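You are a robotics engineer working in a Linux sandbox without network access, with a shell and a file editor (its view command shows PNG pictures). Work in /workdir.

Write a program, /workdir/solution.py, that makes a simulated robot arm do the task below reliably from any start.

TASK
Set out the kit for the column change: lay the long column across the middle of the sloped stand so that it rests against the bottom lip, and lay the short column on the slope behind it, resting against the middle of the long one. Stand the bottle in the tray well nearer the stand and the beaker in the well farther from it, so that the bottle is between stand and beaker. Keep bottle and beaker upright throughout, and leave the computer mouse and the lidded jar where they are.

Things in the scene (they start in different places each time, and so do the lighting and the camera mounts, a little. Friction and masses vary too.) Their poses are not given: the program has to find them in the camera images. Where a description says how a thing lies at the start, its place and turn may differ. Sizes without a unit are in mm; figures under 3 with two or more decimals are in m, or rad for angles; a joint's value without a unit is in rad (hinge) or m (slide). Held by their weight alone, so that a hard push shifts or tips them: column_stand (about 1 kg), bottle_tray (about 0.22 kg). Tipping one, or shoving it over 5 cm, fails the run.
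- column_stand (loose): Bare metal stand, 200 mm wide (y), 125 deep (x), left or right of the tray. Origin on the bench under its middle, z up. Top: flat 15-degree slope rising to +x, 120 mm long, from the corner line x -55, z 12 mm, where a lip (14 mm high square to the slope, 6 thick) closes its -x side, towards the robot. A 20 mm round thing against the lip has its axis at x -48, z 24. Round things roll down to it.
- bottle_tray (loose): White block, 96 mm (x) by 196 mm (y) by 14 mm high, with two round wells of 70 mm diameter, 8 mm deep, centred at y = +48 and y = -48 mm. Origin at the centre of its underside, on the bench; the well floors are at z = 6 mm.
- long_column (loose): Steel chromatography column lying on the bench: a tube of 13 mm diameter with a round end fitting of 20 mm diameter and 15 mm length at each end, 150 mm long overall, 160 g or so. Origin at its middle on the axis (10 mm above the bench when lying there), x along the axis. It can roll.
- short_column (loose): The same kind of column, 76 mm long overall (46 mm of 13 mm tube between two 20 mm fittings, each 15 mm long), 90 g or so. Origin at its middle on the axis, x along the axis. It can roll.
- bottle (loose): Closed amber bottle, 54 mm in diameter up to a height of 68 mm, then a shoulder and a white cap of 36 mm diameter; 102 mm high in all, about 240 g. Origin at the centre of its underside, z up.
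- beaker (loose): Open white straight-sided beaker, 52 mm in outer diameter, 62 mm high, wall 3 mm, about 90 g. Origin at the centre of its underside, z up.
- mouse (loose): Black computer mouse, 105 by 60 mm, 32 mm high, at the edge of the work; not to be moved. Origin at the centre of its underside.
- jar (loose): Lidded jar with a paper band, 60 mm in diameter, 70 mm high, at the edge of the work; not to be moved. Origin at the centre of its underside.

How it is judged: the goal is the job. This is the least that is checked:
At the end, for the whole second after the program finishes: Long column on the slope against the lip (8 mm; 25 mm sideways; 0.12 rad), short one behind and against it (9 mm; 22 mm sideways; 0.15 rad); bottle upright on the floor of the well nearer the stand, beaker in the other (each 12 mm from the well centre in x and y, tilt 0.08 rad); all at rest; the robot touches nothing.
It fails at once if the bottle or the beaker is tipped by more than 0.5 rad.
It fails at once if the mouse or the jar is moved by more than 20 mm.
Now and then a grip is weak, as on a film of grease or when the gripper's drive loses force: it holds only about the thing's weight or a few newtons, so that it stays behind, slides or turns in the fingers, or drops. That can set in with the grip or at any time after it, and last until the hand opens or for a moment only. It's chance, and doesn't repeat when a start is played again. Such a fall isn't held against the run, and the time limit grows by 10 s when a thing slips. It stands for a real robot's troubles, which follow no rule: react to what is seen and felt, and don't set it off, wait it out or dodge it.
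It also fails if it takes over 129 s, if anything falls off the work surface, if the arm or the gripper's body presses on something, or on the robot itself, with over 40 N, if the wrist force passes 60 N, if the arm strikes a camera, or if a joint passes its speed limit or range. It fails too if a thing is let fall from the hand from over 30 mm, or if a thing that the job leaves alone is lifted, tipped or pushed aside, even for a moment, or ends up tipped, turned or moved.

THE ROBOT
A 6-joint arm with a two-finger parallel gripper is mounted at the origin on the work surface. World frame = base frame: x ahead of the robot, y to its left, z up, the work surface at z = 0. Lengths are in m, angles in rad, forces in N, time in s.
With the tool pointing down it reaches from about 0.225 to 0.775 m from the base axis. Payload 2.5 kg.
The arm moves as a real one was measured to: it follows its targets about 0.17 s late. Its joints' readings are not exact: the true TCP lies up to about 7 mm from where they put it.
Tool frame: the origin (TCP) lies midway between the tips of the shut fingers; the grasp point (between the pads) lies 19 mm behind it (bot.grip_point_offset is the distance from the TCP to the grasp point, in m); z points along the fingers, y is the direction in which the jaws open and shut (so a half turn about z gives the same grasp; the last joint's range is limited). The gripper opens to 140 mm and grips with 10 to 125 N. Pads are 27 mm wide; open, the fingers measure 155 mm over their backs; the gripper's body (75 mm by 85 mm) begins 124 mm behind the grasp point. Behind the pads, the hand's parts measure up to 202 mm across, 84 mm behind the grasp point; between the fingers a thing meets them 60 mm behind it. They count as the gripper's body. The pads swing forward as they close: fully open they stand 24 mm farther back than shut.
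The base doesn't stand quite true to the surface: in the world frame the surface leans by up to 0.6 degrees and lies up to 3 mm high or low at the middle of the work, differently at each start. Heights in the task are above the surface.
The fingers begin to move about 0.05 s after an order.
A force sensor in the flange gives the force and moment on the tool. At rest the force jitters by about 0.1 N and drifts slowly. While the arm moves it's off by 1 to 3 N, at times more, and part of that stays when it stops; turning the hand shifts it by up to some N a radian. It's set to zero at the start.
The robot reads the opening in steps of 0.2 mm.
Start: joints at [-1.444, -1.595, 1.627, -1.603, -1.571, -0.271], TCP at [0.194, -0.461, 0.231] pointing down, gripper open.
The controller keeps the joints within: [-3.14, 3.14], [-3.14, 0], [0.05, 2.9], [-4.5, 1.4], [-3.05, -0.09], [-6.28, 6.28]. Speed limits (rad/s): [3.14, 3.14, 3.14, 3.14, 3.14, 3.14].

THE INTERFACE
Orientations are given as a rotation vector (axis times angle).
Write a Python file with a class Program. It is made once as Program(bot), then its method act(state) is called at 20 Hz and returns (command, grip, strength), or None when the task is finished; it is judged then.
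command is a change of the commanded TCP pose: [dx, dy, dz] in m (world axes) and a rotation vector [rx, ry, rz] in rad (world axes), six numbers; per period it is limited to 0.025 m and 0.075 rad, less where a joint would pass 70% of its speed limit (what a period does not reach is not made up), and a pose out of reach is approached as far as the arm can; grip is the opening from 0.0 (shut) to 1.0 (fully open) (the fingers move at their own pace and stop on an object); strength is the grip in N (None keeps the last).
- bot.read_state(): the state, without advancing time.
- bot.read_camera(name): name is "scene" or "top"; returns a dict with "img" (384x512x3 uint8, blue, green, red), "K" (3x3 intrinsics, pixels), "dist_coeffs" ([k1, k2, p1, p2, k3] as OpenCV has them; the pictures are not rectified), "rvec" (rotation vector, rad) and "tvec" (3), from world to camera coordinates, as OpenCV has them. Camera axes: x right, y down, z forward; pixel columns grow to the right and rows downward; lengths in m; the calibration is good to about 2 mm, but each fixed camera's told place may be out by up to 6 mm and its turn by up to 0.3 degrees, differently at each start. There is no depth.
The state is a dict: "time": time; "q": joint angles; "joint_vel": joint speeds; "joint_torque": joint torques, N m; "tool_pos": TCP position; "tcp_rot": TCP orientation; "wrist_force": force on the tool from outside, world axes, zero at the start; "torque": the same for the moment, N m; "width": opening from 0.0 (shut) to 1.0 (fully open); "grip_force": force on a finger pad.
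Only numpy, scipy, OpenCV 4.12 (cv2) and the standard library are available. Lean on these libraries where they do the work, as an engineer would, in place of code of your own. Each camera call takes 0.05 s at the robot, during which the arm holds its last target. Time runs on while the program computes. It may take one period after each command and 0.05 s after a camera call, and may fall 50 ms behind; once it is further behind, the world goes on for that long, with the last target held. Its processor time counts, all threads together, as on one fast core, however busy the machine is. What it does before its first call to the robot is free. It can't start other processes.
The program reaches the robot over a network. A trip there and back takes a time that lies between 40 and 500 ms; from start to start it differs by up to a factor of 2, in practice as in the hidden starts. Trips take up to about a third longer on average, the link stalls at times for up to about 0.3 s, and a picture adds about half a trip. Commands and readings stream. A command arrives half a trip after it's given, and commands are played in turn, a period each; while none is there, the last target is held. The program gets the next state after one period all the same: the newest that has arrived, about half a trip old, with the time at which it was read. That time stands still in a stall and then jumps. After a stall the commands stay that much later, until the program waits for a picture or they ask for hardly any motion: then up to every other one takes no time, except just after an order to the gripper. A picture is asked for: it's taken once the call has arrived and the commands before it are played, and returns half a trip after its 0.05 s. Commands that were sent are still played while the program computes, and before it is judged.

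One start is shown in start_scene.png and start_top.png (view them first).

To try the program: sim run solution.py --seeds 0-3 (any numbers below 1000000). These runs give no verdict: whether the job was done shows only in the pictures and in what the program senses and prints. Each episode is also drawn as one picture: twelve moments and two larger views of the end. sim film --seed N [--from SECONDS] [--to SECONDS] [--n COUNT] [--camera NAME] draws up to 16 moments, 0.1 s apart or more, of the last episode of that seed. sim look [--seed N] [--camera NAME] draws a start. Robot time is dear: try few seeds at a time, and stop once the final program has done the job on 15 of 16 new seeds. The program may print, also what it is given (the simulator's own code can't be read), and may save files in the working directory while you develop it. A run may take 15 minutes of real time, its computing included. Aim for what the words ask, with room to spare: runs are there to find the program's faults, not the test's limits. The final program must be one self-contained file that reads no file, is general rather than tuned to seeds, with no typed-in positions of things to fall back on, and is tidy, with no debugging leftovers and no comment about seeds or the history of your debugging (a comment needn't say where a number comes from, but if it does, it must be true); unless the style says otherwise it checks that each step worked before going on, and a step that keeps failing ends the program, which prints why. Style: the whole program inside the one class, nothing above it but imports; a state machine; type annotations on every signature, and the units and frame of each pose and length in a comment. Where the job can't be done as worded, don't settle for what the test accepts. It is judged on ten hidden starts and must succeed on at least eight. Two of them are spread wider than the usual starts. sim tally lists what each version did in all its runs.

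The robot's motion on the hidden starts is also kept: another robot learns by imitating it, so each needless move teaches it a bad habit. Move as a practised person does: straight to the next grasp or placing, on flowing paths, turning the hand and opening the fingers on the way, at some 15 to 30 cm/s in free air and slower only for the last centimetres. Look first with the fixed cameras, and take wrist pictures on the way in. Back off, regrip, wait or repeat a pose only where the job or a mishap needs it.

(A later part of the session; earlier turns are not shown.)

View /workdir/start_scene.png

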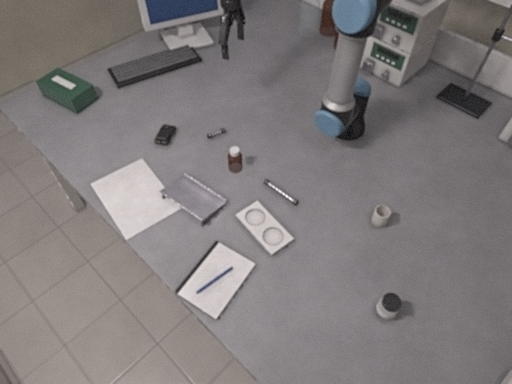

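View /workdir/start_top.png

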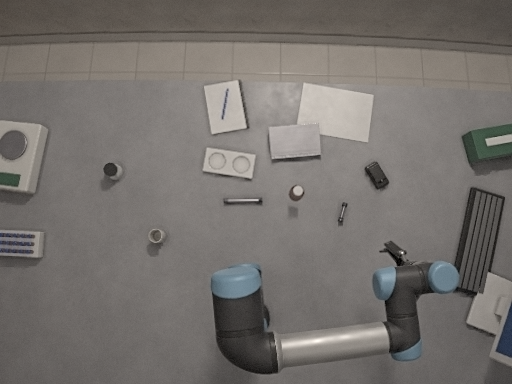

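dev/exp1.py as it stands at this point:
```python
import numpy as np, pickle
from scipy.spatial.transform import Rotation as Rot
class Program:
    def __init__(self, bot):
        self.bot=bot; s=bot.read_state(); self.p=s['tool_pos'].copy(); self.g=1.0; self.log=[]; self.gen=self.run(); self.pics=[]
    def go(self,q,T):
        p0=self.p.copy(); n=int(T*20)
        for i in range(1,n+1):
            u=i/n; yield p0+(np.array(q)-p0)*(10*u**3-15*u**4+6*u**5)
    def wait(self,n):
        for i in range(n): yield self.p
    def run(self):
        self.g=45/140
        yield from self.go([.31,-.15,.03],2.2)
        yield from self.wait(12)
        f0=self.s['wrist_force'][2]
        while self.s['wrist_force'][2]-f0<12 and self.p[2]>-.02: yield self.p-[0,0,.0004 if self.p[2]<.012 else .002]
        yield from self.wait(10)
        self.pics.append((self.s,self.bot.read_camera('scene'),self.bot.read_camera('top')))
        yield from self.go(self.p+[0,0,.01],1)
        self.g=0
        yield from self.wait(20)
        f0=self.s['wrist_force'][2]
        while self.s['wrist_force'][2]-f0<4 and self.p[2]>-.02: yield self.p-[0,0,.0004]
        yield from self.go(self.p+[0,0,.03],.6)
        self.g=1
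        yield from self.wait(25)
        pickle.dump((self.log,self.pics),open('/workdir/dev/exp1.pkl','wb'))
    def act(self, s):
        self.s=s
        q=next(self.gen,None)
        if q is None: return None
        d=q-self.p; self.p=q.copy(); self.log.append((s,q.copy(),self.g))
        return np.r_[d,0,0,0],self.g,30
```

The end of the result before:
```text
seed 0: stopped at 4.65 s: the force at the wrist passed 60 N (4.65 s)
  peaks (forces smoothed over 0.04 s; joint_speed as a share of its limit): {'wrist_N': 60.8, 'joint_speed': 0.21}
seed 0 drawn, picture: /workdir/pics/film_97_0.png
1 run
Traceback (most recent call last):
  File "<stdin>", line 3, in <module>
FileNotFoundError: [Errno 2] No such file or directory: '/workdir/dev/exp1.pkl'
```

```bash
cd /workdir; python3 - <<'E'
s=open('dev/exp1.py').read()
s=s.replace("[.31,-.15,.03],2.2","[.31,-.15,.009],2.4").replace("f0<12","f0<3").replace(".0004 if self.p[2]<.012 else .002",".00015").replace("[0,0,.0004]","[0,0,.00015]").replace("self.p+[0,0,.01],1","self.p+[0,0,.005],.6")
s=s.replace("        return np.r_","        if len(self.log)%5==0: pickle.dump((self.log,self.pics),open('/workdir/dev/exp1.pkl','wb'))\n        return np.r_")
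open('dev/exp1.py','w').write(s)
E
sim run dev/exp1.py --seeds 0; cat > dev/pl.py <<'E'
import pickle,numpy as np
np.set_printoptions(precision=2,suppress=True,linewidth=200)
L,_=pickle.load(open('/workdir/dev/exp1.pkl','rb'))
for i,(s,q,g) in enumerate(L):
    if i<50 and i%3: continue
    print(i,'%.3f'%s['time'],q*1000,(s['tool_pos']-q)*1000,s['wrist_force'],'%.2f %.1f %.1f'%(g,s['width']*140,s['grip_force']))
E
python3 dev/pl.py
```

```text
seed 0: ran (11.84 s)
  peaks (forces smoothed over 0.04 s; joint_speed as a share of its limit): {'wrist_N': 37.23, 'joint_speed': 0.21}
seed 0 drawn, picture: /workdir/pics/film_98_0.png
1 run
0 0.000 [ 193.71 -460.93  231.17] [-0.01 -0.03  0.02] [0. 0. 0.] 0.32 140.0 0.0
3 0.117 [ 194.29 -459.38  230.06] [-0.59 -1.59  1.14] [ 0.24 -0.08 -0.35] 0.32 134.1 0.0
6 0.267 [ 196.56 -453.3   225.72] [-2.72 -7.3   5.21] [-0.1  -0.48 -0.25] 0.32 96.8 0.0
9 0.417 [ 201.2  -440.9   216.86] [ -6.43 -17.16  12.23] [-0.51 -0.34 -0.1 ] 0.32 59.3 0.0
12 0.567 [ 208.43 -421.56  203.04] [-11.51 -30.86  21.99] [-0.32 -0.48 -0.39] 0.32 45.0 0.0
15 0.717 [ 218.11 -395.7   184.56] [-16.57 -44.59  31.81] [-0.64 -0.66  0.23] 0.32 45.0 0.0
18 0.867 [ 229.78 -364.48  162.25] [-21.04 -56.85  40.57] [-0.51 -0.92 -0.22] 0.32 45.0 0.0
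21 1.025 [ 242.8  -329.66  137.38] [-23.79 -64.7   46.18] [1.13 0.14 0.06] 0.32 45.0 0.0
24 1.175 [ 256.39 -293.35  111.43] [-25.61 -70.1   50.02] [-0.07 -1.01  0.1 ] 0.32 45.0 0.0
27 1.325 [ 269.69 -257.79   86.02] [-25.82 -71.23  50.79] [-0.81 -0.23 -0.09] 0.32 45.0 0.0
30 1.475 [ 281.89 -225.15   62.7 ] [-24.48 -68.    48.4 ] [-0.28  0.07 -0.03] 0.32 45.0 0.0
33 1.617 [ 292.3  -197.34   42.82] [-22.42 -62.6   44.48] [-0.29  0.36  0.4 ] 0.32 45.0 0.0
36 1.775 [ 300.37 -175.74   27.39] [-17.85 -50.09  35.51] [-0.28  1.07 -0.22] 0.32 45.0 0.0
39 1.917 [ 305.87 -161.04   16.89] [-13.79 -38.66  27.35] [0.62 0.18 0.05] 0.32 45.0 0.0
42 2.075 [ 308.88 -152.99   11.14] [ -8.56 -23.91  16.93] [ 0.03  0.23 -0.49] 0.32 45.0 0.0
45 2.225 [ 309.92 -150.21    9.15] [ -4.34 -12.02   8.52] [-0.56  0.31 -0.05] 0.32 45.0 0.0
48 2.367 [ 310. -150.    9.] [-1.6  -4.3   3.07] [-0.49  0.27 -0.76] 0.32 45.0 0.0
50 2.475 [ 310. -150.    9.] [-0.57 -1.49  1.1 ] [-0.2   0.04 -0.48] 0.32 45.0 0.0
51 2.525 [ 310. -150.    9.] [-0.33 -0.84  0.62] [-0.24 -0.21 -0.16] 0.32 45.0 0.0
52 2.575 [ 310. -150.    9.] [-0.19 -0.46  0.34] [ 0.06 -0.2  -0.04] 0.32 45.0 0.0
53 2.625 [ 310. -150.    9.] [-0.1  -0.25  0.19] [ 0.14 -0.43 -0.09] 0.32 45.0 0.0
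54 2.675 [ 310. -150.    9.] [-0.06 -0.14  0.11] [ 0.03  0.02 -0.14] 0.32 45.0 0.0
55 2.725 [ 310. -150.    9.] [-0.03 -0.08  0.06] [-0.13 -0.11 -0.52] 0.32 45.0 0.0
56 2.775 [ 310. -150.    9.] [-0.01 -0.04  0.03] [ 0.01 -0.43 -0.35] 0.32 45.0 0.0
57 2.825 [ 310. -150.    9.] [-0.01 -0.02  0.01] [-0.01 -0.21 -0.18] 0.32 45.0 0.0
58 2.858 [ 310. -150.    9.] [-0.01 -0.01  0.01] [-0.14 -0.03  0.06] 0.32 45.0 0.0
59 2.917 [ 310. -150.    9.] [ 0.   -0.02  0.02] [-0.02  0.01 -0.13] 0.32 45.0 0.0
60 2.975 [ 310.   -150.      8.85] [ 0.01 -0.02  0.17] [-0.26 -0.41 -0.05] 0.32 45.0 0.0
61 3.025 [ 310.  -150.     8.7] [ 0.   -0.01  0.3 ] [ 0.07 -0.07 -0.06] 0.32 45.0 0.0
62 3.075 [ 310.   -150.      8.55] [ 0.01 -0.01  0.46] [-0.   -0.29 -0.2 ] 0.32 45.0 0.0
63 3.125 [ 310.  -150.     8.4] [ 0.  -0.   0.6] [ 0.14  0.04 -0.18] 0.32 45.0 0.0
64 3.175 [ 310.   -150.      8.25] [0.01 0.   0.72] [-0.12 -0.2  -0.22] 0.32 45.0 0.0
65 3.225 [ 310.  -150.     8.1] [ 0.01 -0.    0.8 ] [ 0.17 -0.39 -0.04] 0.32 45.0 0.0
66 3.267 [ 310.   -150.      7.95] [ 0.01 -0.    0.86] [ 0.18 -0.04  0.12] 0.32 45.0 0.0
67 3.325 [ 310.  -150.     7.8] [-0.    0.    0.86] [ 0.04 -0.26  0.02] 0.32 45.0 0.0
68 3.367 [ 310.   -150.      7.65] [ 0.01 -0.    0.9 ] [-0.21 -0.54  0.21] 0.32 45.0 0.0
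69 3.425 [ 310.  -150.     7.5] [ 0.01 -0.01  0.89] [-0.01 -0.29 -0.05] 0.32 45.0 0.0
70 3.467 [ 310.   -150.      7.35] [ 0.   -0.    0.91] [-0.43  0.1  -0.17] 0.32 45.0 0.0
71 3.525 [ 310.  -150.     7.2] [-0.    0.    0.89] [ 0.05 -0.02 -0.19] 0.32 45.0 0.0
72 3.567 [ 310.   -150.      7.05] [0.02 0.   0.93] [-0.22 -0.14  0.18] 0.32 45.0 0.0
73 3.625 [ 310.  -150.     6.9] [ 0.01 -0.01  0.9 ] [-0.21 -0.02 -0.05] 0.32 45.0 0.0
74 3.667 [ 310.   -150.      6.75] [0.01 0.   0.93] [-0.11 -0.09 -0.15] 0.32 45.0 0.0
75 3.725 [ 310.  -150.     6.6] [0.   0.   0.89] [-0.61 -0.17 -0.08] 0.32 45.0 0.0
76 3.775 [ 310.   -150.      6.45] [-0.    0.01  0.88] [-0.27 -0.03 -0.07] 0.32 45.0 0.0
77 3.817 [ 310.  -150.     6.3] [ 0.01 -0.01  0.93] [0.07 0.13 0.05] 0.32 45.0 0.0
78 3.875 [ 310.   -150.      6.15] [0.01 0.   0.9 ] [-0.08 -0.24 -0.1 ] 0.32 45.0 0.0
79 3.925 [ 310. -150.    6.] [0.01 0.   0.9 ] [-0.35 -0.02 -0.12] 0.32 45.0 0.0
80 3.958 [ 310.   -150.      5.85] [0.01 0.   0.95] [-0.07 -0.17  0.13] 0.32 45.0 0.0
81 4.017 [ 310.  -150.     5.7] [-0.    0.    0.92] [-0.61  0.21 -0.03] 0.32 45.0 0.0
82 4.075 [ 310.   -150.      5.55] [ 0.02 -0.01  0.91] [-0.32  0.13  0.16] 0.32 45.0 0.0
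83 4.125 [ 310.  -150.     5.4] [ 0.01 -0.01  0.91] [-0.28 -0.02  0.14] 0.32 45.0 0.0
84 4.158 [ 310.   -150.      5.25] [-0.01 -0.    0.94] [-0.22 -0.42  0.14] 0.32 45.0 0.0
85 4.217 [ 310.  -150.     5.1] [ 0.   -0.    0.92] [0.19 0.22 0.33] 0.32 45.0 0.0
86 4.275 [ 310.   -150.      4.95] [ 0.   -0.01  0.9 ] [0.03 0.11 0.26] 0.32 45.0 0.0
87 4.325 [ 310.  -150.     4.8] [0.   0.01 0.89] [-0.25  0.05 -0.34] 0.32 45.0 0.0
88 4.358 [ 310.   -150.      4.65] [ 0.   -0.01  0.95] [-0.06  0.21 -0.17] 0.32 45.0 0.0
89 4.425 [ 310.  -150.     4.5] [-0.   0.   0.9] [-0.2   0.15 -0.03] 0.32 45.0 0.0
90 4.475 [ 310.   -150.      4.35] [-0.   -0.    0.89] [-0.03  0.47 -0.21] 0.32 45.0 0.0
91 4.525 [ 310.  -150.     4.2] [-0.  -0.   0.9] [-0.15  0.35  0.07] 0.32 45.0 0.0
92 4.575 [ 310.   -150.      4.05] [0.   0.01 0.89] [-0.17  0.1  -0.11] 0.32 45.0 0.0
93 4.625 [ 310.  -150.     3.9] [ 0.01 -0.01  0.91] [-0.34 -0.16 -0.01] 0.32 45.0 0.0
94 4.675 [ 310.   -150.      3.75] [ 0.02 -0.    0.91] [-0.27  0.17 -0.25] 0.32 45.0 0.0
95 4.717 [ 310.  -150.     3.6] [0.   0.01 0.92] [-0.18  0.15  0.08] 0.32 45.0 0.0
96 4.775 [ 310.   -150.      3.45] [ 0.01 -0.    0.9 ] [-0.34 -0.21  0.11] 0.32 45.0 0.0
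97 4.825 [ 310.  -150.     3.3] [0.01 0.   0.9 ] [-0.39  0.11 -0.12] 0.32 45.0 0.0
98 4.867 [ 310.   -150.      3.15] [0.01 0.01 0.93] [-0.31 -0.1   0.21] 0.32 45.0 0.0
99 4.925 [ 310.   -150.      3.15] [ 0.06 -0.02  0.81] [-1.94  1.78  6.17] 0.32 45.0 3.1
100 4.975 [ 310.   -150.      3.15] [ 0.12 -0.03  0.76] [-3.53  3.39 10.99] 0.32 45.0 5.7
101 5.025 [ 310.   -150.      3.15] [ 0.16 -0.04  0.71] [-5.41  5.24 16.36] 0.32 45.0 8.2
102 5.075 [ 310.   -150.      3.15] [ 0.2  -0.05  0.67] [-7.09  6.82 22.24] 0.32 45.0 11.2
103 5.125 [ 310.   -150.      3.15] [ 0.21 -0.07  0.64] [-8.94  8.16 25.91] 0.32 45.0 13.0
104 5.158 [ 310.   -150.      3.15] [ 0.23 -0.06  0.64] [-9.33  8.59 27.33] 0.32 45.0 13.7
105 5.225 [ 310.   -150.      3.15] [ 0.23 -0.06  0.62] [-9.61  9.34 28.72] 0.32 45.0 14.4
106 5.267 [ 310.   -150.      3.15] [ 0.24 -0.06  0.63] [-9.59  9.28 29.45] 0.32 45.0 14.6
107 5.325 [ 310.   -150.      3.15] [ 0.23 -0.07  0.63] [-9.74  9.46 29.7 ] 0.32 45.0 14.8
108 5.375 [ 310.   -150.      3.15] [ 0.23 -0.06  0.62] [-9.94  9.72 29.83] 0.32 45.0 14.9
109 5.425 [ 310.   -150.      3.18] [ 0.24 -0.07  0.59] [-10.     9.43  29.91] 0.32 45.0 14.9
110 5.767 [ 310.   -150.      3.33] [ 0.24 -0.07  0.44] [-10.02   9.59  29.75] 0.32 45.0 15.0
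111 5.825 [ 310.   -150.      3.67] [ 0.23 -0.08  0.1 ] [-10.06   9.55  29.95] 0.32 45.0 15.0
112 5.867 [ 310.  -150.     4.2] [ 0.24 -0.08 -0.42] [-10.     9.59  30.  ] 0.32 45.0 14.9
113 5.917 [ 310.   -150.      4.88] [ 0.23 -0.07 -1.09] [-9.25  9.12 28.17] 0.32 45.0 14.1
114 5.975 [ 310.   -150.      5.65] [ 0.22 -0.05 -1.83] [-7.63  7.06 21.81] 0.32 45.0 10.8
115 6.025 [ 310.   -150.      6.42] [ 0.15 -0.01 -2.53] [-4.85  4.46 12.62] 0.32 45.0 6.2
116 6.075 [ 310.  -150.     7.1] [ 0.03  0.02 -3.07] [-1.37  0.65  1.19] 0.32 45.0 0.6
117 6.117 [ 310.   -150.      7.63] [ 0.02  0.   -3.33] [-0.22  0.11 -0.39] 0.32 45.0 0.0
118 6.175 [ 310.   -150.      7.97] [ 0.    0.01 -3.05] [-0.19  0.08  0.01] 0.32 45.0 0.0
119 6.208 [ 310.   -150.      8.12] [ 0.01  0.01 -2.8 ] [-0.18 -0.11 -0.26] 0.32 45.0 0.0
120 6.267 [ 310.   -150.      8.15] [ 0.01 -0.   -2.1 ] [-0.2  -0.36 -0.34] 0.32 45.0 0.0
121 6.317 [ 310.   -150.      8.15] [ 0.01 -0.01 -1.49] [-0.1  -0.06 -0.24] 0.00 45.0 0.0
122 6.367 [ 310.   -150.      8.15] [ 0.02 -0.02 -0.98] [-0.14  0.01 -0.17] 0.00 45.0 0.0
123 6.417 [ 310.   -150.      8.15] [ 0.02 -0.01 -0.6 ] [-0.12  0.21 -0.4 ] 0.00 45.0 0.0
124 6.467 [ 310.   -150.      8.15] [ 0.02 -0.02 -0.34] [-0.28  0.13 -0.  ] 0.00 40.9 0.0
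125 6.517 [ 310.   -150.      8.15] [ 0.03 -0.01 -0.18] [-0.13 -0.01 -0.27] 0.00 28.9 0.0
126 6.575 [ 310.   -150.      8.15] [ 0.02 -0.02 -0.09] [-0.18  0.08 -0.34] 0.00 14.4 0.0
127 6.625 [ 310.   -150.      8.15] [ 0.02 -0.03 -0.04] [-0.42  0.14 -0.1 ] 0.00 2.2 0.0
128 6.658 [ 310.   -150.      8.15] [ 0.01 -0.01 -0.03] [-0.16  0.32 -0.03] 0.00 0.2 0.0
129 6.725 [ 310.   -150.      8.15] [ 0.   -0.   -0.01] [ 0.19  0.01 -0.05] 0.00 0.0 0.0
130 6.775 [ 310.   -150.      8.15] [ 0.01  0.   -0.01] [-0.05 -0.07 -0.12] 0.00 0.0 0.0
131 6.825 [ 310.   -150.      8.15] [ 0.   -0.01  0.01] [ 0.07  0.28 -0.09] 0.00 0.0 0.0
132 6.858 [ 310.   -150.      8.15] [-0.  0.  0.] [-0.51  0.14 -0.28] 0.00 0.0 0.0
133 6.925 [ 310.   -150.      8.15] [ 0.   -0.    0.01] [-0.13  0.43 -0.47] 0.00 0.0 0.0
134 6.975 [ 310.   -150.      8.15] [ 0.01 -0.01  0.01] [-0.09  0.28 -0.26] 0.00 0.0 0.0
135 7.025 [ 310.   -150.      8.15] [ 0.01 -0.01  0.01] [ 0.06  0.25 -0.4 ] 0.00 0.0 0.0
136 7.075 [ 310.   -150.      8.15] [ 0.01 -0.01  0.01] [-0.03  0.19 -0.26] 0.00 0.0 0.0
137 7.125 [ 310.   -150.      8.15] [ 0.01 -0.    0.01] [-0.18 -0.18 -0.3 ] 0.00 0.0 0.0
138 7.175 [ 310.   -150.      8.15] [-0.   -0.01  0.  ] [-0.27  0.39 -0.51] 0.00 0.0 0.0
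139 7.225 [ 310.   -150.      8.15] [0. 0. 0.] [-0.19  0.18 -0.14] 0.00 0.0 0.0
140 7.275 [ 310.   -150.      8.15] [0.   0.01 0.  ] [-0.    0.25 -0.46] 0.00 0.0 0.0
141 7.317 [ 310. -150.    8.] [ 0.   -0.    0.16] [-0.19  0.09 -0.26] 0.00 0.0 0.0
142 7.375 [ 310.   -150.      7.85] [0.  0.  0.3] [ 0.4   0.23 -0.32] 0.00 0.0 0.0
143 7.425 [ 310.  -150.     7.7] [ 0.02 -0.    0.46] [-0.19  0.22 -0.55] 0.00 0.0 0.0
144 7.467 [ 310.   -150.      7.55] [-0.   -0.01  0.59] [-0.08 -0.09 -0.14] 0.00 0.0 0.0
145 7.525 [ 310.  -150.     7.4] [ 0.01 -0.01  0.69] [-0.06  0.21 -0.28] 0.00 0.0 0.0
146 7.575 [ 310.   -150.      7.25] [ 0.01 -0.    0.75] [-0.03  0.37 -0.19] 0.00 0.0 0.0
147 7.625 [ 310.  -150.     7.1] [0.01 0.01 0.78] [-0.12  0.36 -0.61] 0.00 0.0 0.0
148 7.667 [ 310.   -150.      6.95] [0.01 0.   0.82] [ 0.03  0.39 -0.61] 0.00 0.0 0.0
149 7.717 [ 310.  -150.     6.8] [ 0.01 -0.01  0.83] [ 0.33  0.43 -0.2 ] 0.00 0.0 0.0
150 7.775 [ 310.   -150.      6.65] [-0.01  0.    0.81] [ 0.05  0.44 -0.2 ] 0.00 0.0 0.0
151 7.825 [ 310.  -150.     6.5] [ 0.01 -0.    0.82] [ 0.02  0.31 -0.3 ] 0.00 0.0 0.0
152 7.867 [ 310.   -150.      6.35] [0.01 0.   0.85] [ 0.08  0.23 -0.13] 0.00 0.0 0.0
153 7.908 [ 310.  -150.     6.2] [0.01 0.   0.87] [ 0.03  0.23 -0.21] 0.00 0.0 0.0
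154 7.967 [ 310.   -150.      6.05] [0.   0.   0.85] [-0.04  0.16 -0.24] 0.00 0.0 0.0
155 8.017 [ 310.  -150.     5.9] [ 0.01 -0.01  0.85] [0.07 0.02 0.14] 0.00 0.0 0.0
156 8.058 [ 310.   -150.      5.75] [-0.   -0.    0.87] [ 0.24  0.26 -0.3 ] 0.00 0.0 0.0
157 8.125 [ 310.  -150.     5.6] [-0.    0.    0.82] [-0.01  0.31 -0.07] 0.00 0.0 0.0
158 8.167 [ 310.   -150.      5.45] [0.   0.   0.85] [-0.07  0.24 -0.02] 0.00 0.0 0.0
159 8.217 [ 310.  -150.     5.3] [ 0.   -0.01  0.85] [-0.1   0.13  0.18] 0.00 0.0 0.0
160 8.275 [ 310.   -150.      5.15] [ 0.   -0.    0.83] [ 0.22  0.31 -0.14] 0.00 0.0 0.0
161 8.325 [ 310. -150.    5.] [ 0.01 -0.    0.83] [-0.04 -0.36  0.11] 0.00 0.0 0.0
162 8.375 [ 310.   -150.      4.85] [0.   0.   0.83] [ 0.09  0.1  -0.42] 0.00 0.0 0.0
163 8.425 [ 310.  -150.     4.7] [0.01 0.   0.84] [ 0.03  0.02 -0.01] 0.00 0.0 0.0
164 8.475 [ 310.   -150.      4.55] [-0.    0.    0.84] [-0.05  0.02  0.36] 0.00 0.0 0.0
165 8.517 [ 310.  -150.     4.4] [ 0.01 -0.01  0.88] [-0.88  0.95  3.16] 0.00 0.0 1.6
166 8.517 [ 310.   -150.      4.25] [ 0.01 -0.01  1.03] [-0.88  0.95  3.16] 0.00 0.0 1.6
167 8.625 [ 310.  -150.     4.4] [ 0.07 -0.05  0.78] [-5.12  5.73 17.69] 0.00 0.0 8.8
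168 8.675 [ 310.   -150.      5.31] [ 0.1  -0.05 -0.16] [-7.05  7.63 22.94] 0.00 0.0 11.5
169 8.725 [ 310.   -150.      7.36] [ 0.1  -0.07 -2.22] [-8.09  9.16 27.26] 0.00 0.0 13.6
170 8.775 [ 310.   -150.     10.55] [ 0.13 -0.09 -5.43] [-9.39 10.76 32.44] 0.00 0.0 16.2
171 8.825 [ 310.   -150.     14.65] [ 0.14 -0.09 -9.55] [-10.97  11.85  35.58] 0.00 0.0 17.7
172 8.867 [ 310.   -150.     19.25] [  0.12  -0.07 -14.13] [-9.54 10.26 29.78] 0.00 0.0 14.9
173 8.917 [ 310.   -150.     23.85] [  0.04   0.   -18.59] [-3.05  2.67  6.07] 0.00 0.0 3.1
174 8.975 [ 310.   -150.     27.95] [ -0.02   0.06 -21.88] [-0.01 -0.62 -0.45] 0.00 0.0 0.0
175 9.025 [ 310.   -150.     31.14] [ -0.06   0.09 -23.3 ] [-0.28 -0.21 -0.52] 0.00 0.0 0.0
176 9.075 [ 310.   -150.     33.19] [ -0.08   0.1  -22.66] [-0.2  -0.27 -0.52] 0.00 0.0 0.0
177 9.125 [ 310.  -150.    34.1] [ -0.05   0.05 -20.12] [-0.02  0.24 -0.09] 0.00 0.0 0.0
178 9.175 [ 310.   -150.     34.25] [  0.     0.01 -16.37] [-0.12 -0.   -0.19] 0.00 0.0 0.0
179 9.217 [ 310.   -150.     34.25] [  0.05  -0.05 -13.03] [-0.4  -0.53 -0.46] 1.00 0.0 0.0
180 9.275 [ 310.   -150.     34.25] [ 0.11 -0.11 -8.67] [-0.02  0.31  0.47] 1.00 0.0 0.0
181 9.317 [ 310.   -150.     34.25] [ 0.13 -0.14 -6.07] [-0.01  0.11 -0.18] 1.00 0.0 0.0
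182 9.367 [ 310.   -150.     34.25] [ 0.15 -0.15 -3.68] [ 0.35  0.1  -0.21] 1.00 0.0 0.0
183 9.425 [ 310.   -150.     34.25] [ 0.14 -0.13 -1.91] [-0.23  0.03  0.06] 1.00 6.0 0.0
184 9.450 [ 310.   -150.     34.25] [ 0.11 -0.12 -1.42] [-0.17  0.06 -0.26] 1.00 12.0 0.0
185 9.508 [ 310.   -150.     34.25] [ 0.08 -0.08 -0.71] [ 0.03  0.14 -0.62] 1.00 26.5 0.0
186 9.558 [ 310.   -150.     34.25] [ 0.06 -0.06 -0.38] [ 0.16  0.24 -0.3 ] 1.00 39.0 0.0
187 9.625 [ 310.   -150.     34.25] [ 0.02 -0.02 -0.17] [0.09 0.14 0.  ] 1.00 55.7 0.0
188 9.675 [ 310.   -150.     34.25] [ 0.03 -0.02 -0.09] [-0.37 -0.37 -0.26] 1.00 68.2 0.0
189 9.725 [ 310.   -150.     34.25] [ 0.02 -0.01 -0.05] [-0.36 -0.06 -0.49] 1.00 80.7 0.0
190 9.767 [ 310.   -150.     34.25] [-0.   -0.   -0.03] [-0.5  -0.05 -0.05] 1.00 91.1 0.0
191 9.825 [ 310.   -150.     34.25] [ 0.01 -0.   -0.01] [-0.02 -0.29 -0.38] 1.00 105.7 0.0
192 9.875 [ 310.   -150.     34.25] [-0.01  0.01 -0.01] [-0.17  0.04 -0.23] 1.00 118.2 0.0
193 9.925 [ 310.   -150.     34.25] [ 0. -0.  0.] [ 0.25 -0.15 -0.21] 1.00 130.6 0.0
194 9.958 [ 310.   -150.     34.25] [ 0. -0.  0.] [ 0.04 -0.33  0.07] 1.00 138.3 0.0
195 10.025 [ 310.   -150.     34.25] [ 0.01 -0.01  0.01] [-0.11 -0.18 -0.87] 1.00 140.0 0.0
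196 10.067 [ 310.   -150.     34.25] [ 0.01 -0.01  0.01] [-0.13 -0.47 -0.2 ] 1.00 140.0 0.0
197 10.117 [ 310.   -150.     34.25] [ 0.01 -0.    0.01] [ 0.19 -0.38 -0.28] 1.00 140.0 0.0
198 10.175 [ 310.   -150.     34.25] [0.   0.01 0.01] [ 0.04 -0.32 -0.34] 1.00 140.0 0.0
199 10.217 [ 310.   -150.     34.25] [ 0.   -0.    0.01] [-0.2  -0.33 -0.38] 1.00 140.0 0.0
200 10.275 [ 310.   -150.     34.25] [0.01 0.   0.01] [-0.04 -0.35 -0.27] 1.00 140.0 0.0
201 10.317 [ 310.   -150.     34.25] [0.   0.   0.01] [-0.25 -0.38 -0.46] 1.00 140.0 0.0
202 10.375 [ 310.   -150.     34.25] [-0. -0.  0.] [ 0.02 -0.17 -0.18] 1.00 140.0 0.0
203 10.417 [ 310.   -150.     34.25] [ 0.01 -0.01  0.01] [-0.31 -0.3  -0.15] 1.00 140.0 0.0
```

```bash
cd /workdir; python3 - <<'E'
s=open('dev/exp1.py').read()
a=s.index("        self.g=45/140"); b=s.index("        pickle.dump((self.log,self.pics)")
s=s[:a]+'''        self.g=130/140
        yield from self.go([.31,-.15,-.007],2.4)
        yield from self.wait(8)
        for z in (-.007,-.003,.001,.003):
            yield from self.go([.31,-.15,z],.2)
            yield from self.wait(5)
            self.g=28/140
            yield from self.wait(16)
            self.g=120/140
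            yield from self.wait(9)
'''+s[b:]
s=s.replace("self.g,30","self.g,10")
open('dev/exp2.py','w').write(s)
E
sim run dev/exp2.py --seeds 0; python3 dev/pl.py | awk 'NR>20' | cut -c1-130
python3 - <<'E'
import pickle,numpy as np
R=pickle.load(open('/workdir/dev/R.pkl','rb'))
def pts(k,o):
    hx,hy=dict(tray=(.048,.098),stand=(.063,.1),long=(.075,.01),short=(.038,.01),bottle=(.027,0),beaker=(.026,0))[k]
    if hy==0: t=np.linspace(0,6.28,40); q=hx*np.c_[np.cos(t),np.sin(t)]
    else: q=np.stack(np.meshgrid(np.linspace(-hx,hx,40),np.linspace(-hy,hy,40)),-1).reshape(-1,2)
    c,s=np.cos(o[3]),np.sin(o[3]); return q@np.array([[c,s],[-s,c]])+o[:2]
for k in('long','short'):
  for others in (['tray','stand'],['long','short'],['bottle','beaker']):
    L=[]
    for r,_ in R:
        o=r[k][0][2]; c,s=np.cos(o[3]),np.sin(o[3])
        q=(np.vstack([pts(j,r[j][0][2]) for j in others if j!=k])-o[:2])@np.array([[c,-s],[s,c]])
        m=np.abs(q[:,0])<.025; L.append(np.abs(q[m,1]).min() if m.any() else 1)
    print(k,others,np.round(np.sort(L)[:12]*1000))
for k in('bottle','beaker'):
    L=[min(np.linalg.norm(pts(j,r[j][0][2])-r[k][0][2][:2],axis=1).min() for j in r if j!=k) for r,_ in R]; print(k,np.round(np.sort(L)[:12]*1000))
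print(np.sort([np.linalg.norm(r['tray'][0][2][:2]-r['stand'][0][2][:2]) for r,_ in R])[:8])
E
```

```text
seed 0: ran (10.96 s)
  peaks (forces smoothed over 0.04 s; joint_speed as a share of its limit): {'wrist_N': 28.84, 'joint_speed': 0.21}
seed 0 drawn, picture: /workdir/pics/film_99_0.png
1 run
53 2.625 [ 310. -150.   -7.] [-0.11 -0.25  0.21] [ 0.14 -0.42 -0.08] 0.93 130.0 0.0
54 2.675 [ 310. -150.   -7.] [-0.06 -0.14  0.12] [ 0.03  0.03 -0.14] 0.93 130.0 0.0
55 2.725 [ 310. -150.   -7.] [-0.03 -0.08  0.07] [-0.14 -0.07 -0.49] 0.93 130.0 0.0
56 2.775 [ 310. -150.   -7.] [-0.02 -0.04  0.03] [ 0.01 -0.41 -0.33] 0.93 130.0 0.0
57 2.825 [ 310. -150.   -7.] [-0.01 -0.02  0.02] [-0.01 -0.19 -0.16] 0.93 130.0 0.0
58 2.858 [ 310. -150.   -7.] [-0.   -0.02  0.02] [-0.13 -0.02  0.06] 0.93 130.0 0.0
59 2.917 [ 310. -150.   -7.] [ 0.   -0.03  0.02] [-0.03  0.01 -0.14] 0.93 130.0 0.0
60 2.975 [ 310. -150.   -7.] [ 0.01 -0.02  0.01] [-0.26 -0.4  -0.04] 0.93 130.0 0.0
61 3.025 [ 310. -150.   -7.] [ 0.   -0.01  0.  ] [ 0.06 -0.05 -0.04] 0.93 130.0 0.0
62 3.075 [ 310. -150.   -7.] [ 0.01 -0.    0.01] [-0.01 -0.28 -0.16] 0.93 130.0 0.0
63 3.125 [ 310. -150.   -7.] [ 0. -0.  0.] [ 0.16  0.03 -0.19] 0.93 130.0 0.0
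64 3.175 [ 310. -150.   -7.] [0.01 0.01 0.  ] [-0.13 -0.17 -0.21] 0.93 130.0 0.0
65 3.225 [ 310. -150.   -7.] [0. 0. 0.] [ 0.18 -0.29 -0.1 ] 0.20 130.0 0.0
66 3.267 [ 310. -150.   -7.] [-0.  0.  0.] [ 0.16 -0.01 -0.03] 0.20 130.0 0.0
67 3.325 [ 310. -150.   -7.] [-0.01  0.01 -0.  ] [ 0.03 -0.2  -0.03] 0.20 130.0 0.0
68 3.367 [ 310. -150.   -7.] [ 0.01 -0.01  0.01] [-0.11 -0.44  0.14] 0.20 130.0 0.0
69 3.425 [ 310. -150.   -7.] [ 0.01 -0.01  0.01] [ 0.22 -0.3  -0.45] 0.20 118.2 0.0
70 3.467 [ 310. -150.   -7.] [ 0. -0.  0.] [-0.7  -0.14 -0.2 ] 0.20 107.7 0.4
71 3.525 [ 310. -150.   -7.] [0.93 0.2  0.45] [ 1.6   8.18 17.77] 0.20 105.0 8.8
72 3.567 [ 310. -150.   -7.] [1.01 0.15 0.54] [ 1.32  8.   17.51] 0.20 104.7 8.7
73 3.625 [ 310. -150.   -7.] [1.04 0.11 0.59] [ 1.37  7.99 17.32] 0.20 104.5 8.7
74 3.667 [ 310. -150.   -7.] [1.04 0.12 0.59] [ 1.49  7.89 17.18] 0.20 104.5 8.7
75 3.725 [ 310. -150.   -7.] [1.04 0.12 0.59] [ 1.03  7.77 17.11] 0.20 104.5 8.7
76 3.775 [ 310. -150.   -7.] [1.03 0.13 0.58] [ 1.32  7.91 17.04] 0.20 104.5 8.6
77 3.817 [ 310. -150.   -7.] [1.05 0.11 0.6 ] [ 1.55  8.11 17.19] 0.20 104.5 8.6
78 3.875 [ 310. -150.   -7.] [1.04 0.11 0.59] [ 1.48  7.68 16.98] 0.20 104.5 8.6
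79 3.925 [ 310. -150.   -7.] [1.05 0.11 0.6 ] [ 1.3   7.85 16.97] 0.20 104.5 8.6
80 3.958 [ 310. -150.   -7.] [1.04 0.12 0.59] [ 1.62  7.68 17.22] 0.20 104.5 8.6
81 4.017 [ 310. -150.   -7.] [1.04 0.12 0.59] [ 1.08  7.94 16.97] 0.86 104.5 8.6
82 4.075 [ 310. -150.   -7.] [1.05 0.1  0.61] [ 1.3   7.91 17.14] 0.86 104.5 8.6
83 4.125 [ 310. -150.   -7.] [1.04 0.11 0.6 ] [ 1.3   7.89 17.22] 0.86 104.5 8.6
84 4.158 [ 310. -150.   -7.] [1.03 0.11 0.59] [ 1.33  7.43 17.2 ] 0.86 104.5 8.6
85 4.217 [ 310. -150.   -7.] [ 0.27 -0.04  0.25] [0.04 0.04 0.17] 0.86 114.4 0.0
86 4.275 [ 310. -150.   -7.] [ 0.05 -0.01  0.06] [ 0.19 -0.04  0.04] 0.86 119.9 0.0
87 4.325 [ 310. -150.   -7.] [0.02 0.01 0.02] [-0.03 -0.09 -0.51] 0.86 120.0 0.0
88 4.358 [ 310. -150.   -7.] [ 0.01 -0.01  0.02] [ 0.18  0.09 -0.28] 0.86 120.0 0.0
89 4.425 [ 310. -150.   -7.] [ 0.01 -0.    0.01] [ 0.07  0.02 -0.09] 0.86 120.0 0.0
90 4.475 [ 310.   -150.     -6.59] [-0.   -0.   -0.42] [ 0.13  0.31 -0.36] 0.86 120.0 0.0
91 4.525 [ 310. -150.   -5.] [-0. -0. -2.] [ 0.01  0.25 -0.17] 0.86 120.0 0.0
92 4.575 [ 310.   -150.     -3.41] [ 0.    0.   -3.58] [-0.    0.01 -0.3 ] 0.86 120.0 0.0
93 4.625 [ 310. -150.   -3.] [ 0.01 -0.02 -3.98] [-0.13 -0.22 -0.33] 0.86 120.0 0.0
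94 4.675 [ 310. -150.   -3.] [-0.03  0.05 -3.89] [-0.06  0.14 -0.72] 0.86 120.0 0.0
95 4.717 [ 310. -150.   -3.] [-0.05  0.06 -3.57] [ 0.02  0.04 -0.38] 0.86 120.0 0.0
96 4.775 [ 310. -150.   -3.] [-0.03  0.04 -2.6 ] [-0.25 -0.37 -0.24] 0.86 120.0 0.0
97 4.825 [ 310. -150.   -3.] [ 0.    0.01 -1.68] [-0.22  0.09 -0.42] 0.86 120.0 0.0
98 4.867 [ 310. -150.   -3.] [ 0.04 -0.02 -1.07] [-0.19 -0.17  0.02] 0.86 120.0 0.0
99 4.925 [ 310. -150.   -3.] [ 0.04 -0.04 -0.54] [-0.15 -0.02 -0.38] 0.20 120.0 0.0
100 4.975 [ 310. -150.   -3.] [ 0.04 -0.03 -0.29] [-0.15 -0.06 -0.72] 0.20 120.0 0.0
101 5.025 [ 310. -150.   -3.] [ 0.02 -0.02 -0.16] [-0.33  0.17 -0.55] 0.20 120.0 0.0
102 5.075 [ 310. -150.   -3.] [ 0.03 -0.03 -0.08] [ 0.05 -0.19 -0.54] 0.20 119.2 0.0
103 5.125 [ 310. -150.   -3.] [ 0.02 -0.03 -0.03] [-0.57 -0.04 -0.81] 0.20 108.1 0.0
104 5.158 [ 310. -150.   -3.] [ 0.03 -0.   -0.02] [-0.47 -0.11 -0.82] 0.20 99.9 0.0
105 5.225 [ 310. -150.   -3.] [1.   0.19 0.38] [ 0.85  7.06 18.15] 0.20 88.6 9.2
106 5.267 [ 310. -150.   -3.] [1.06 0.01 0.57] [ 2.6   7.03 17.75] 0.20 87.6 9.1
107 5.325 [ 310. -150.   -3.] [ 1.11 -0.06  0.67] [ 1.04  6.45 18.79] 0.20 87.2 9.7
108 5.375 [ 310. -150.   -3.] [ 1.12 -0.06  0.68] [ 2.26  6.99 16.56] 0.20 87.2 8.5
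109 5.425 [ 310. -150.   -3.] [ 1.12 -0.06  0.68] [ 2.24  6.64 16.51] 0.20 87.2 8.5
110 5.467 [ 310. -150.   -3.] [ 1.12 -0.06  0.68] [ 2.27  6.87 16.55] 0.20 87.2 8.4
111 5.525 [ 310. -150.   -3.] [ 1.13 -0.08  0.7 ] [ 2.22  6.49 16.4 ] 0.20 87.2 8.4
112 5.567 [ 310. -150.   -3.] [ 1.12 -0.06  0.69] [ 2.17  6.57 16.49] 0.20 87.2 8.4
113 5.625 [ 310. -150.   -3.] [ 1.12 -0.08  0.69] [ 2.21  7.01 16.62] 0.20 87.2 8.4
114 5.675 [ 310. -150.   -3.] [ 1.13 -0.08  0.69] [ 2.58  6.77 16.59] 0.20 87.2 8.4
115 5.717 [ 310. -150.   -3.] [ 1.12 -0.07  0.68] [ 2.23  7.1  16.16] 0.86 87.2 8.4
116 5.767 [ 310. -150.   -3.] [ 1.11 -0.07  0.67] [ 2.29  6.74 16.18] 0.86 87.2 8.4
117 5.825 [ 310. -150.   -3.] [ 1.12 -0.07  0.69] [ 2.26  6.68 16.38] 0.86 87.2 8.4
118 5.867 [ 310. -150.   -3.] [ 1.13 -0.07  0.69] [ 2.23  6.81 16.69] 0.86 87.2 8.4
119 5.917 [ 310. -150.   -3.] [ 0.3  -0.08  0.27] [-0.1  -0.05 -0.33] 0.86 97.1 0.0
120 5.975 [ 310. -150.   -3.] [0.04 0.   0.06] [-0.21  0.02  0.11] 0.86 111.5 0.0
121 6.025 [ 310. -150.   -3.] [ 0.02 -0.    0.03] [ 0.05  0.03 -0.11] 0.86 119.5 0.0
122 6.075 [ 310. -150.   -3.] [ 0.01 -0.    0.02] [-0.15 -0.19 -0.1 ] 0.86 120.0 0.0
123 6.117 [ 310. -150.   -3.] [ 0.    0.01 -0.  ] [-0.03 -0.05 -0.4 ] 0.86 120.0 0.0
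124 6.175 [ 310.   -150.     -2.59] [-0.   -0.01 -0.41] [-0.05 -0.03 -0.32] 0.86 120.0 0.0
125 6.208 [ 310. -150.   -1.] [ 0.01 -0.01 -1.99] [-0.13 -0.03 -0.43] 0.86 120.0 0.0
126 6.267 [ 310.   -150.      0.59] [-0.    0.   -3.58] [ 0.02 -0.34 -0.29] 0.86 120.0 0.0
127 6.317 [ 310. -150.    1.] [ 0.01  0.   -3.99] [ 0.07 -0.16 -0.48] 0.86 120.0 0.0
128 6.367 [ 310. -150.    1.] [-0.03  0.03 -3.93] [-0.17 -0.12 -0.43] 0.86 120.0 0.0
129 6.417 [ 310. -150.    1.] [-0.04  0.05 -3.56] [-0.23  0.1  -0.77] 0.86 120.0 0.0
130 6.467 [ 310. -150.    1.] [-0.05  0.05 -2.77] [-0.44  0.03 -0.13] 0.86 120.0 0.0
131 6.517 [ 310. -150.    1.] [-0.01  0.02 -1.83] [-0.33 -0.19 -0.29] 0.86 120.0 0.0
132 6.575 [ 310. -150.    1.] [ 0.03 -0.02 -0.99] [-0.29  0.03 -0.28] 0.86 120.0 0.0
133 6.625 [ 310. -150.    1.] [ 0.03 -0.04 -0.55] [-0.51  0.13 -0.06] 0.20 120.0 0.0
134 6.658 [ 310. -150.    1.] [ 0.03 -0.04 -0.36] [-0.07  0.35 -0.1 ] 0.20 120.0 0.0
135 6.725 [ 310. -150.    1.] [ 0.02 -0.03 -0.15] [ 0.18  0.12 -0.13] 0.20 120.0 0.0
136 6.775 [ 310. -150.    1.] [ 0.05 -0.04 -0.06] [-0.03 -0.08 -0.28] 0.20 119.2 0.0
137 6.825 [ 310. -150.    1.] [ 0.01 -0.03 -0.04] [ 0.06  0.31 -0.54] 0.20 108.1 0.0
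138 6.858 [ 310. -150.    1.] [ 0.    0.   -0.03] [-0.53  0.18 -0.71] 0.20 99.9 0.0
139 6.925 [ 310. -150.    1.] [ 0.01  0.   -0.01] [-0.18  0.5  -0.82] 0.20 83.1 0.0
140 6.975 [ 310. -150.    1.] [ 0.    0.01 -0.02] [-0.15  0.35 -0.56] 0.20 70.6 0.0
141 7.025 [ 310. -150.    1.] [ 1.08 -0.07  0.55] [ 3.23  7.22 16.93] 0.20 64.6 8.5
142 7.075 [ 310. -150.    1.] [ 1.18 -0.26  0.78] [ 2.85  6.53 17.93] 0.20 62.9 8.8
143 7.125 [ 310. -150.    1.] [ 1.23 -0.29  0.84] [ 2.2   5.72 18.43] 0.20 62.6 9.4
144 7.175 [ 310. -150.    1.] [ 1.23 -0.3   0.84] [ 2.18  6.23 18.1 ] 0.20 62.6 9.4
145 7.225 [ 310. -150.    1.] [ 1.22 -0.29  0.84] [ 2.25  6.02 18.45] 0.20 62.6 9.4
146 7.275 [ 310. -150.    1.] [ 1.24 -0.29  0.85] [ 2.46  6.07 18.08] 0.20 62.6 9.4
147 7.317 [ 310. -150.    1.] [ 1.23 -0.29  0.84] [ 2.27  5.92 18.3 ] 0.20 62.6 9.4
148 7.375 [ 310. -150.    1.] [ 1.23 -0.29  0.84] [ 2.87  6.05 18.24] 0.20 62.6 9.4
149 7.425 [ 310. -150.    1.] [ 1.23 -0.3   0.84] [ 2.28  6.03 17.98] 0.86 62.6 9.4
150 7.467 [ 310. -150.    1.] [ 1.23 -0.29  0.84] [ 2.38  5.7  18.37] 0.86 62.6 9.4
151 7.525 [ 310. -150.    1.] [ 1.23 -0.28  0.83] [ 2.36  5.96 18.21] 0.86 62.6 9.4
152 7.575 [ 310. -150.    1.] [ 1.18 -0.3   0.82] [ 0.31 -1.3   2.63] 0.86 63.4 0.4
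153 7.625 [ 310. -150.    1.] [ 0.25 -0.12  0.28] [-0.47  0.36 -1.  ] 0.86 74.6 0.0
154 7.667 [ 310. -150.    1.] [ 0.05 -0.    0.08] [ 0.    0.34 -0.64] 0.86 85.0 0.0
155 7.717 [ 310. -150.    1.] [0.01 0.01 0.02] [ 0.35  0.38 -0.05] 0.86 97.5 0.0
156 7.775 [ 310. -150.    1.] [0.   0.   0.01] [ 0.04  0.36 -0.04] 0.86 112.0 0.0
157 7.825 [ 310. -150.    1.] [ 0.02 -0.01  0.01] [ 0.06  0.21 -0.34] 0.86 119.7 0.0
158 7.867 [ 310.   -150.      1.21] [ 0.01 -0.01 -0.2 ] [ 0.06  0.16 -0.33] 0.86 120.0 0.0
159 7.908 [ 310. -150.    2.] [ 0.02 -0.01 -0.99] [ 0.04  0.07 -0.44] 0.86 120.0 0.0
160 7.967 [ 310.   -150.      2.79] [ 0.   -0.01 -1.79] [ 0.05  0.16 -0.42] 0.86 120.0 0.0
161 8.017 [ 310. -150.    3.] [ 0.    0.   -1.99] [ 0.19  0.05 -0.09] 0.86 120.0 0.0
162 8.058 [ 310. -150.    3.] [ 0.01  0.   -1.97] [ 0.29  0.22 -0.57] 0.86 120.0 0.0
163 8.125 [ 310. -150.    3.] [-0.04  0.03 -1.73] [ 0.    0.27 -0.42] 0.86 120.0 0.0
164 8.167 [ 310. -150.    3.] [-0.02  0.01 -1.38] [-0.15  0.21 -0.27] 0.86 120.0 0.0
165 8.217 [ 310. -150.    3.] [ 0.  -0.  -0.9] [-0.19  0.08  0.  ] 0.86 120.0 0.0
166 8.275 [ 310. -150.    3.] [ 0.02 -0.01 -0.48] [ 0.14  0.21 -0.29] 0.86 120.0 0.0
167 8.325 [ 310. -150.    3.] [ 0.02 -0.02 -0.27] [-0.12 -0.46 -0.06] 0.20 120.0 0.0
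168 8.375 [ 310. -150.    3.] [ 0.02 -0.01 -0.14] [ 0.01  0.05 -0.61] 0.20 120.0 0.0
169 8.425 [ 310. -150.    3.] [ 0.03 -0.02 -0.07] [-0.02 -0.05 -0.23] 0.20 120.0 0.0
170 8.475 [ 310. -150.    3.] [ 0.01 -0.   -0.05] [-0.03 -0.1   0.09] 0.20 119.2 0.0
171 8.517 [ 310. -150.    3.] [ 0.02 -0.01 -0.02] [-0.21 -0.09 -0.66] 0.20 110.1 0.0
172 8.517 [ 310. -150.    3.] [ 0.02 -0.01 -0.02] [-0.21 -0.09 -0.66] 0.20 110.1 0.0
173 8.625 [ 310. -150.    3.] [-0.   -0.01 -0.  ] [ 0.01 -0.12 -0.36] 0.20 83.1 0.0
174 8.675 [ 310. -150.    3.] [0.01 0.   0.  ] [-0.23 -0.05 -0.42] 0.20 70.6 0.0
175 8.725 [ 310. -150.    3.] [0. 0. 0.] [ 0.05  0.04 -0.33] 0.20 58.1 0.0
176 8.775 [ 310. -150.    3.] [ 1.1  -0.03  0.49] [ 0.07  4.36 24.77] 0.20 48.1 12.8
177 8.825 [ 310. -150.    3.] [ 1.25 -0.4   0.87] [ 3.24  7.68 18.89] 0.20 43.6 9.0
178 8.867 [ 310. -150.    3.] [ 1.36 -0.6   1.06] [-0.89  5.13 33.86] 0.20 40.9 18.0
179 8.917 [ 310. -150.    3.] [ 1.47 -0.77  1.22] [ 1.39  6.   26.14] 0.20 38.8 12.3
180 8.975 [ 310. -150.    3.] [ 1.51 -0.76  1.22] [ 2.11  4.97 25.48] 0.20 38.8 12.9
181 9.025 [ 310. -150.    3.] [ 1.5  -0.77  1.21] [ 2.09  5.26 25.41] 0.20 38.8 12.8
182 9.075 [ 310. -150.    3.] [ 1.5  -0.76  1.22] [ 2.12  5.28 25.43] 0.20 38.8 12.8
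183 9.125 [ 310. -150.    3.] [ 1.5  -0.76  1.21] [ 2.    5.5  25.64] 0.86 38.8 12.8
184 9.175 [ 310. -150.    3.] [ 1.51 -0.78  1.23] [ 1.95  5.19 25.58] 0.86 38.8 12.8
185 9.217 [ 310. -150.    3.] [ 1.51 -0.77  1.22] [ 1.98  5.04 25.53] 0.86 38.8 12.8
186 9.275 [ 310. -150.    3.] [ 0.84 -0.84  0.93] [-4.44 -2.25  6.06] 0.86 44.6 3.0
187 9.317 [ 310. -150.    3.] [ 0.21 -0.35  0.37] [-0.04  0.24 -0.49] 0.86 54.9 0.0
188 9.367 [ 310. -150.    3.] [ 0.05 -0.04  0.1 ] [ 0.39  0.13 -0.27] 0.86 67.4 0.0
189 9.425 [ 310. -150.    3.] [ 0.02 -0.02  0.04] [0.05 0.2  0.02] 0.86 81.9 0.0
190 9.450 [ 310. -150.    3.] [-0.   -0.01  0.01] [ 0.11  0.18 -0.17] 0.86 88.2 0.0
191 9.508 [ 310. -150.    3.] [0.01 0.01 0.01] [ 0.19  0.28 -0.18] 0.86 102.8 0.0
long ['tray', 'stand'] [36. 41. 44. 45. 53. 60. 64. 68. 68. 71. 72. 73.]
long ['long', 'short'] [ 100. 1000. 1000. 1000. 1000. 1000. 1000. 1000. 1000. 1000. 1000. 1000.]
long ['bottle', 'beaker'] [1000 1000 1000 1000 1000 1000 1000 1000 1000 1000 1000 1000]
short ['tray', 'stand'] [42. 42. 48. 54. 58. 63. 66. 72. 73. 84. 86. 90.]
short ['long', 'short'] [ 58.  97.  98. 101. 124. 134. 168. 198. 255. 338. 409. 461.]
short ['bottle', 'beaker'] [ 74. 102. 108. 122. 124. 130. 133. 136. 136. 145. 166. 197.]
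bottle [56. 57. 59. 60. 60. 63. 64. 65. 67. 67. 71. 72.]
beaker [54. 56. 57. 57. 57. 60. 62. 62. 65. 67. 67. 69.]
[0.23705725 0.24847915 0.25119017 0.25256358 0.25651078 0.2646357
 0.26551862 0.27222973]
```

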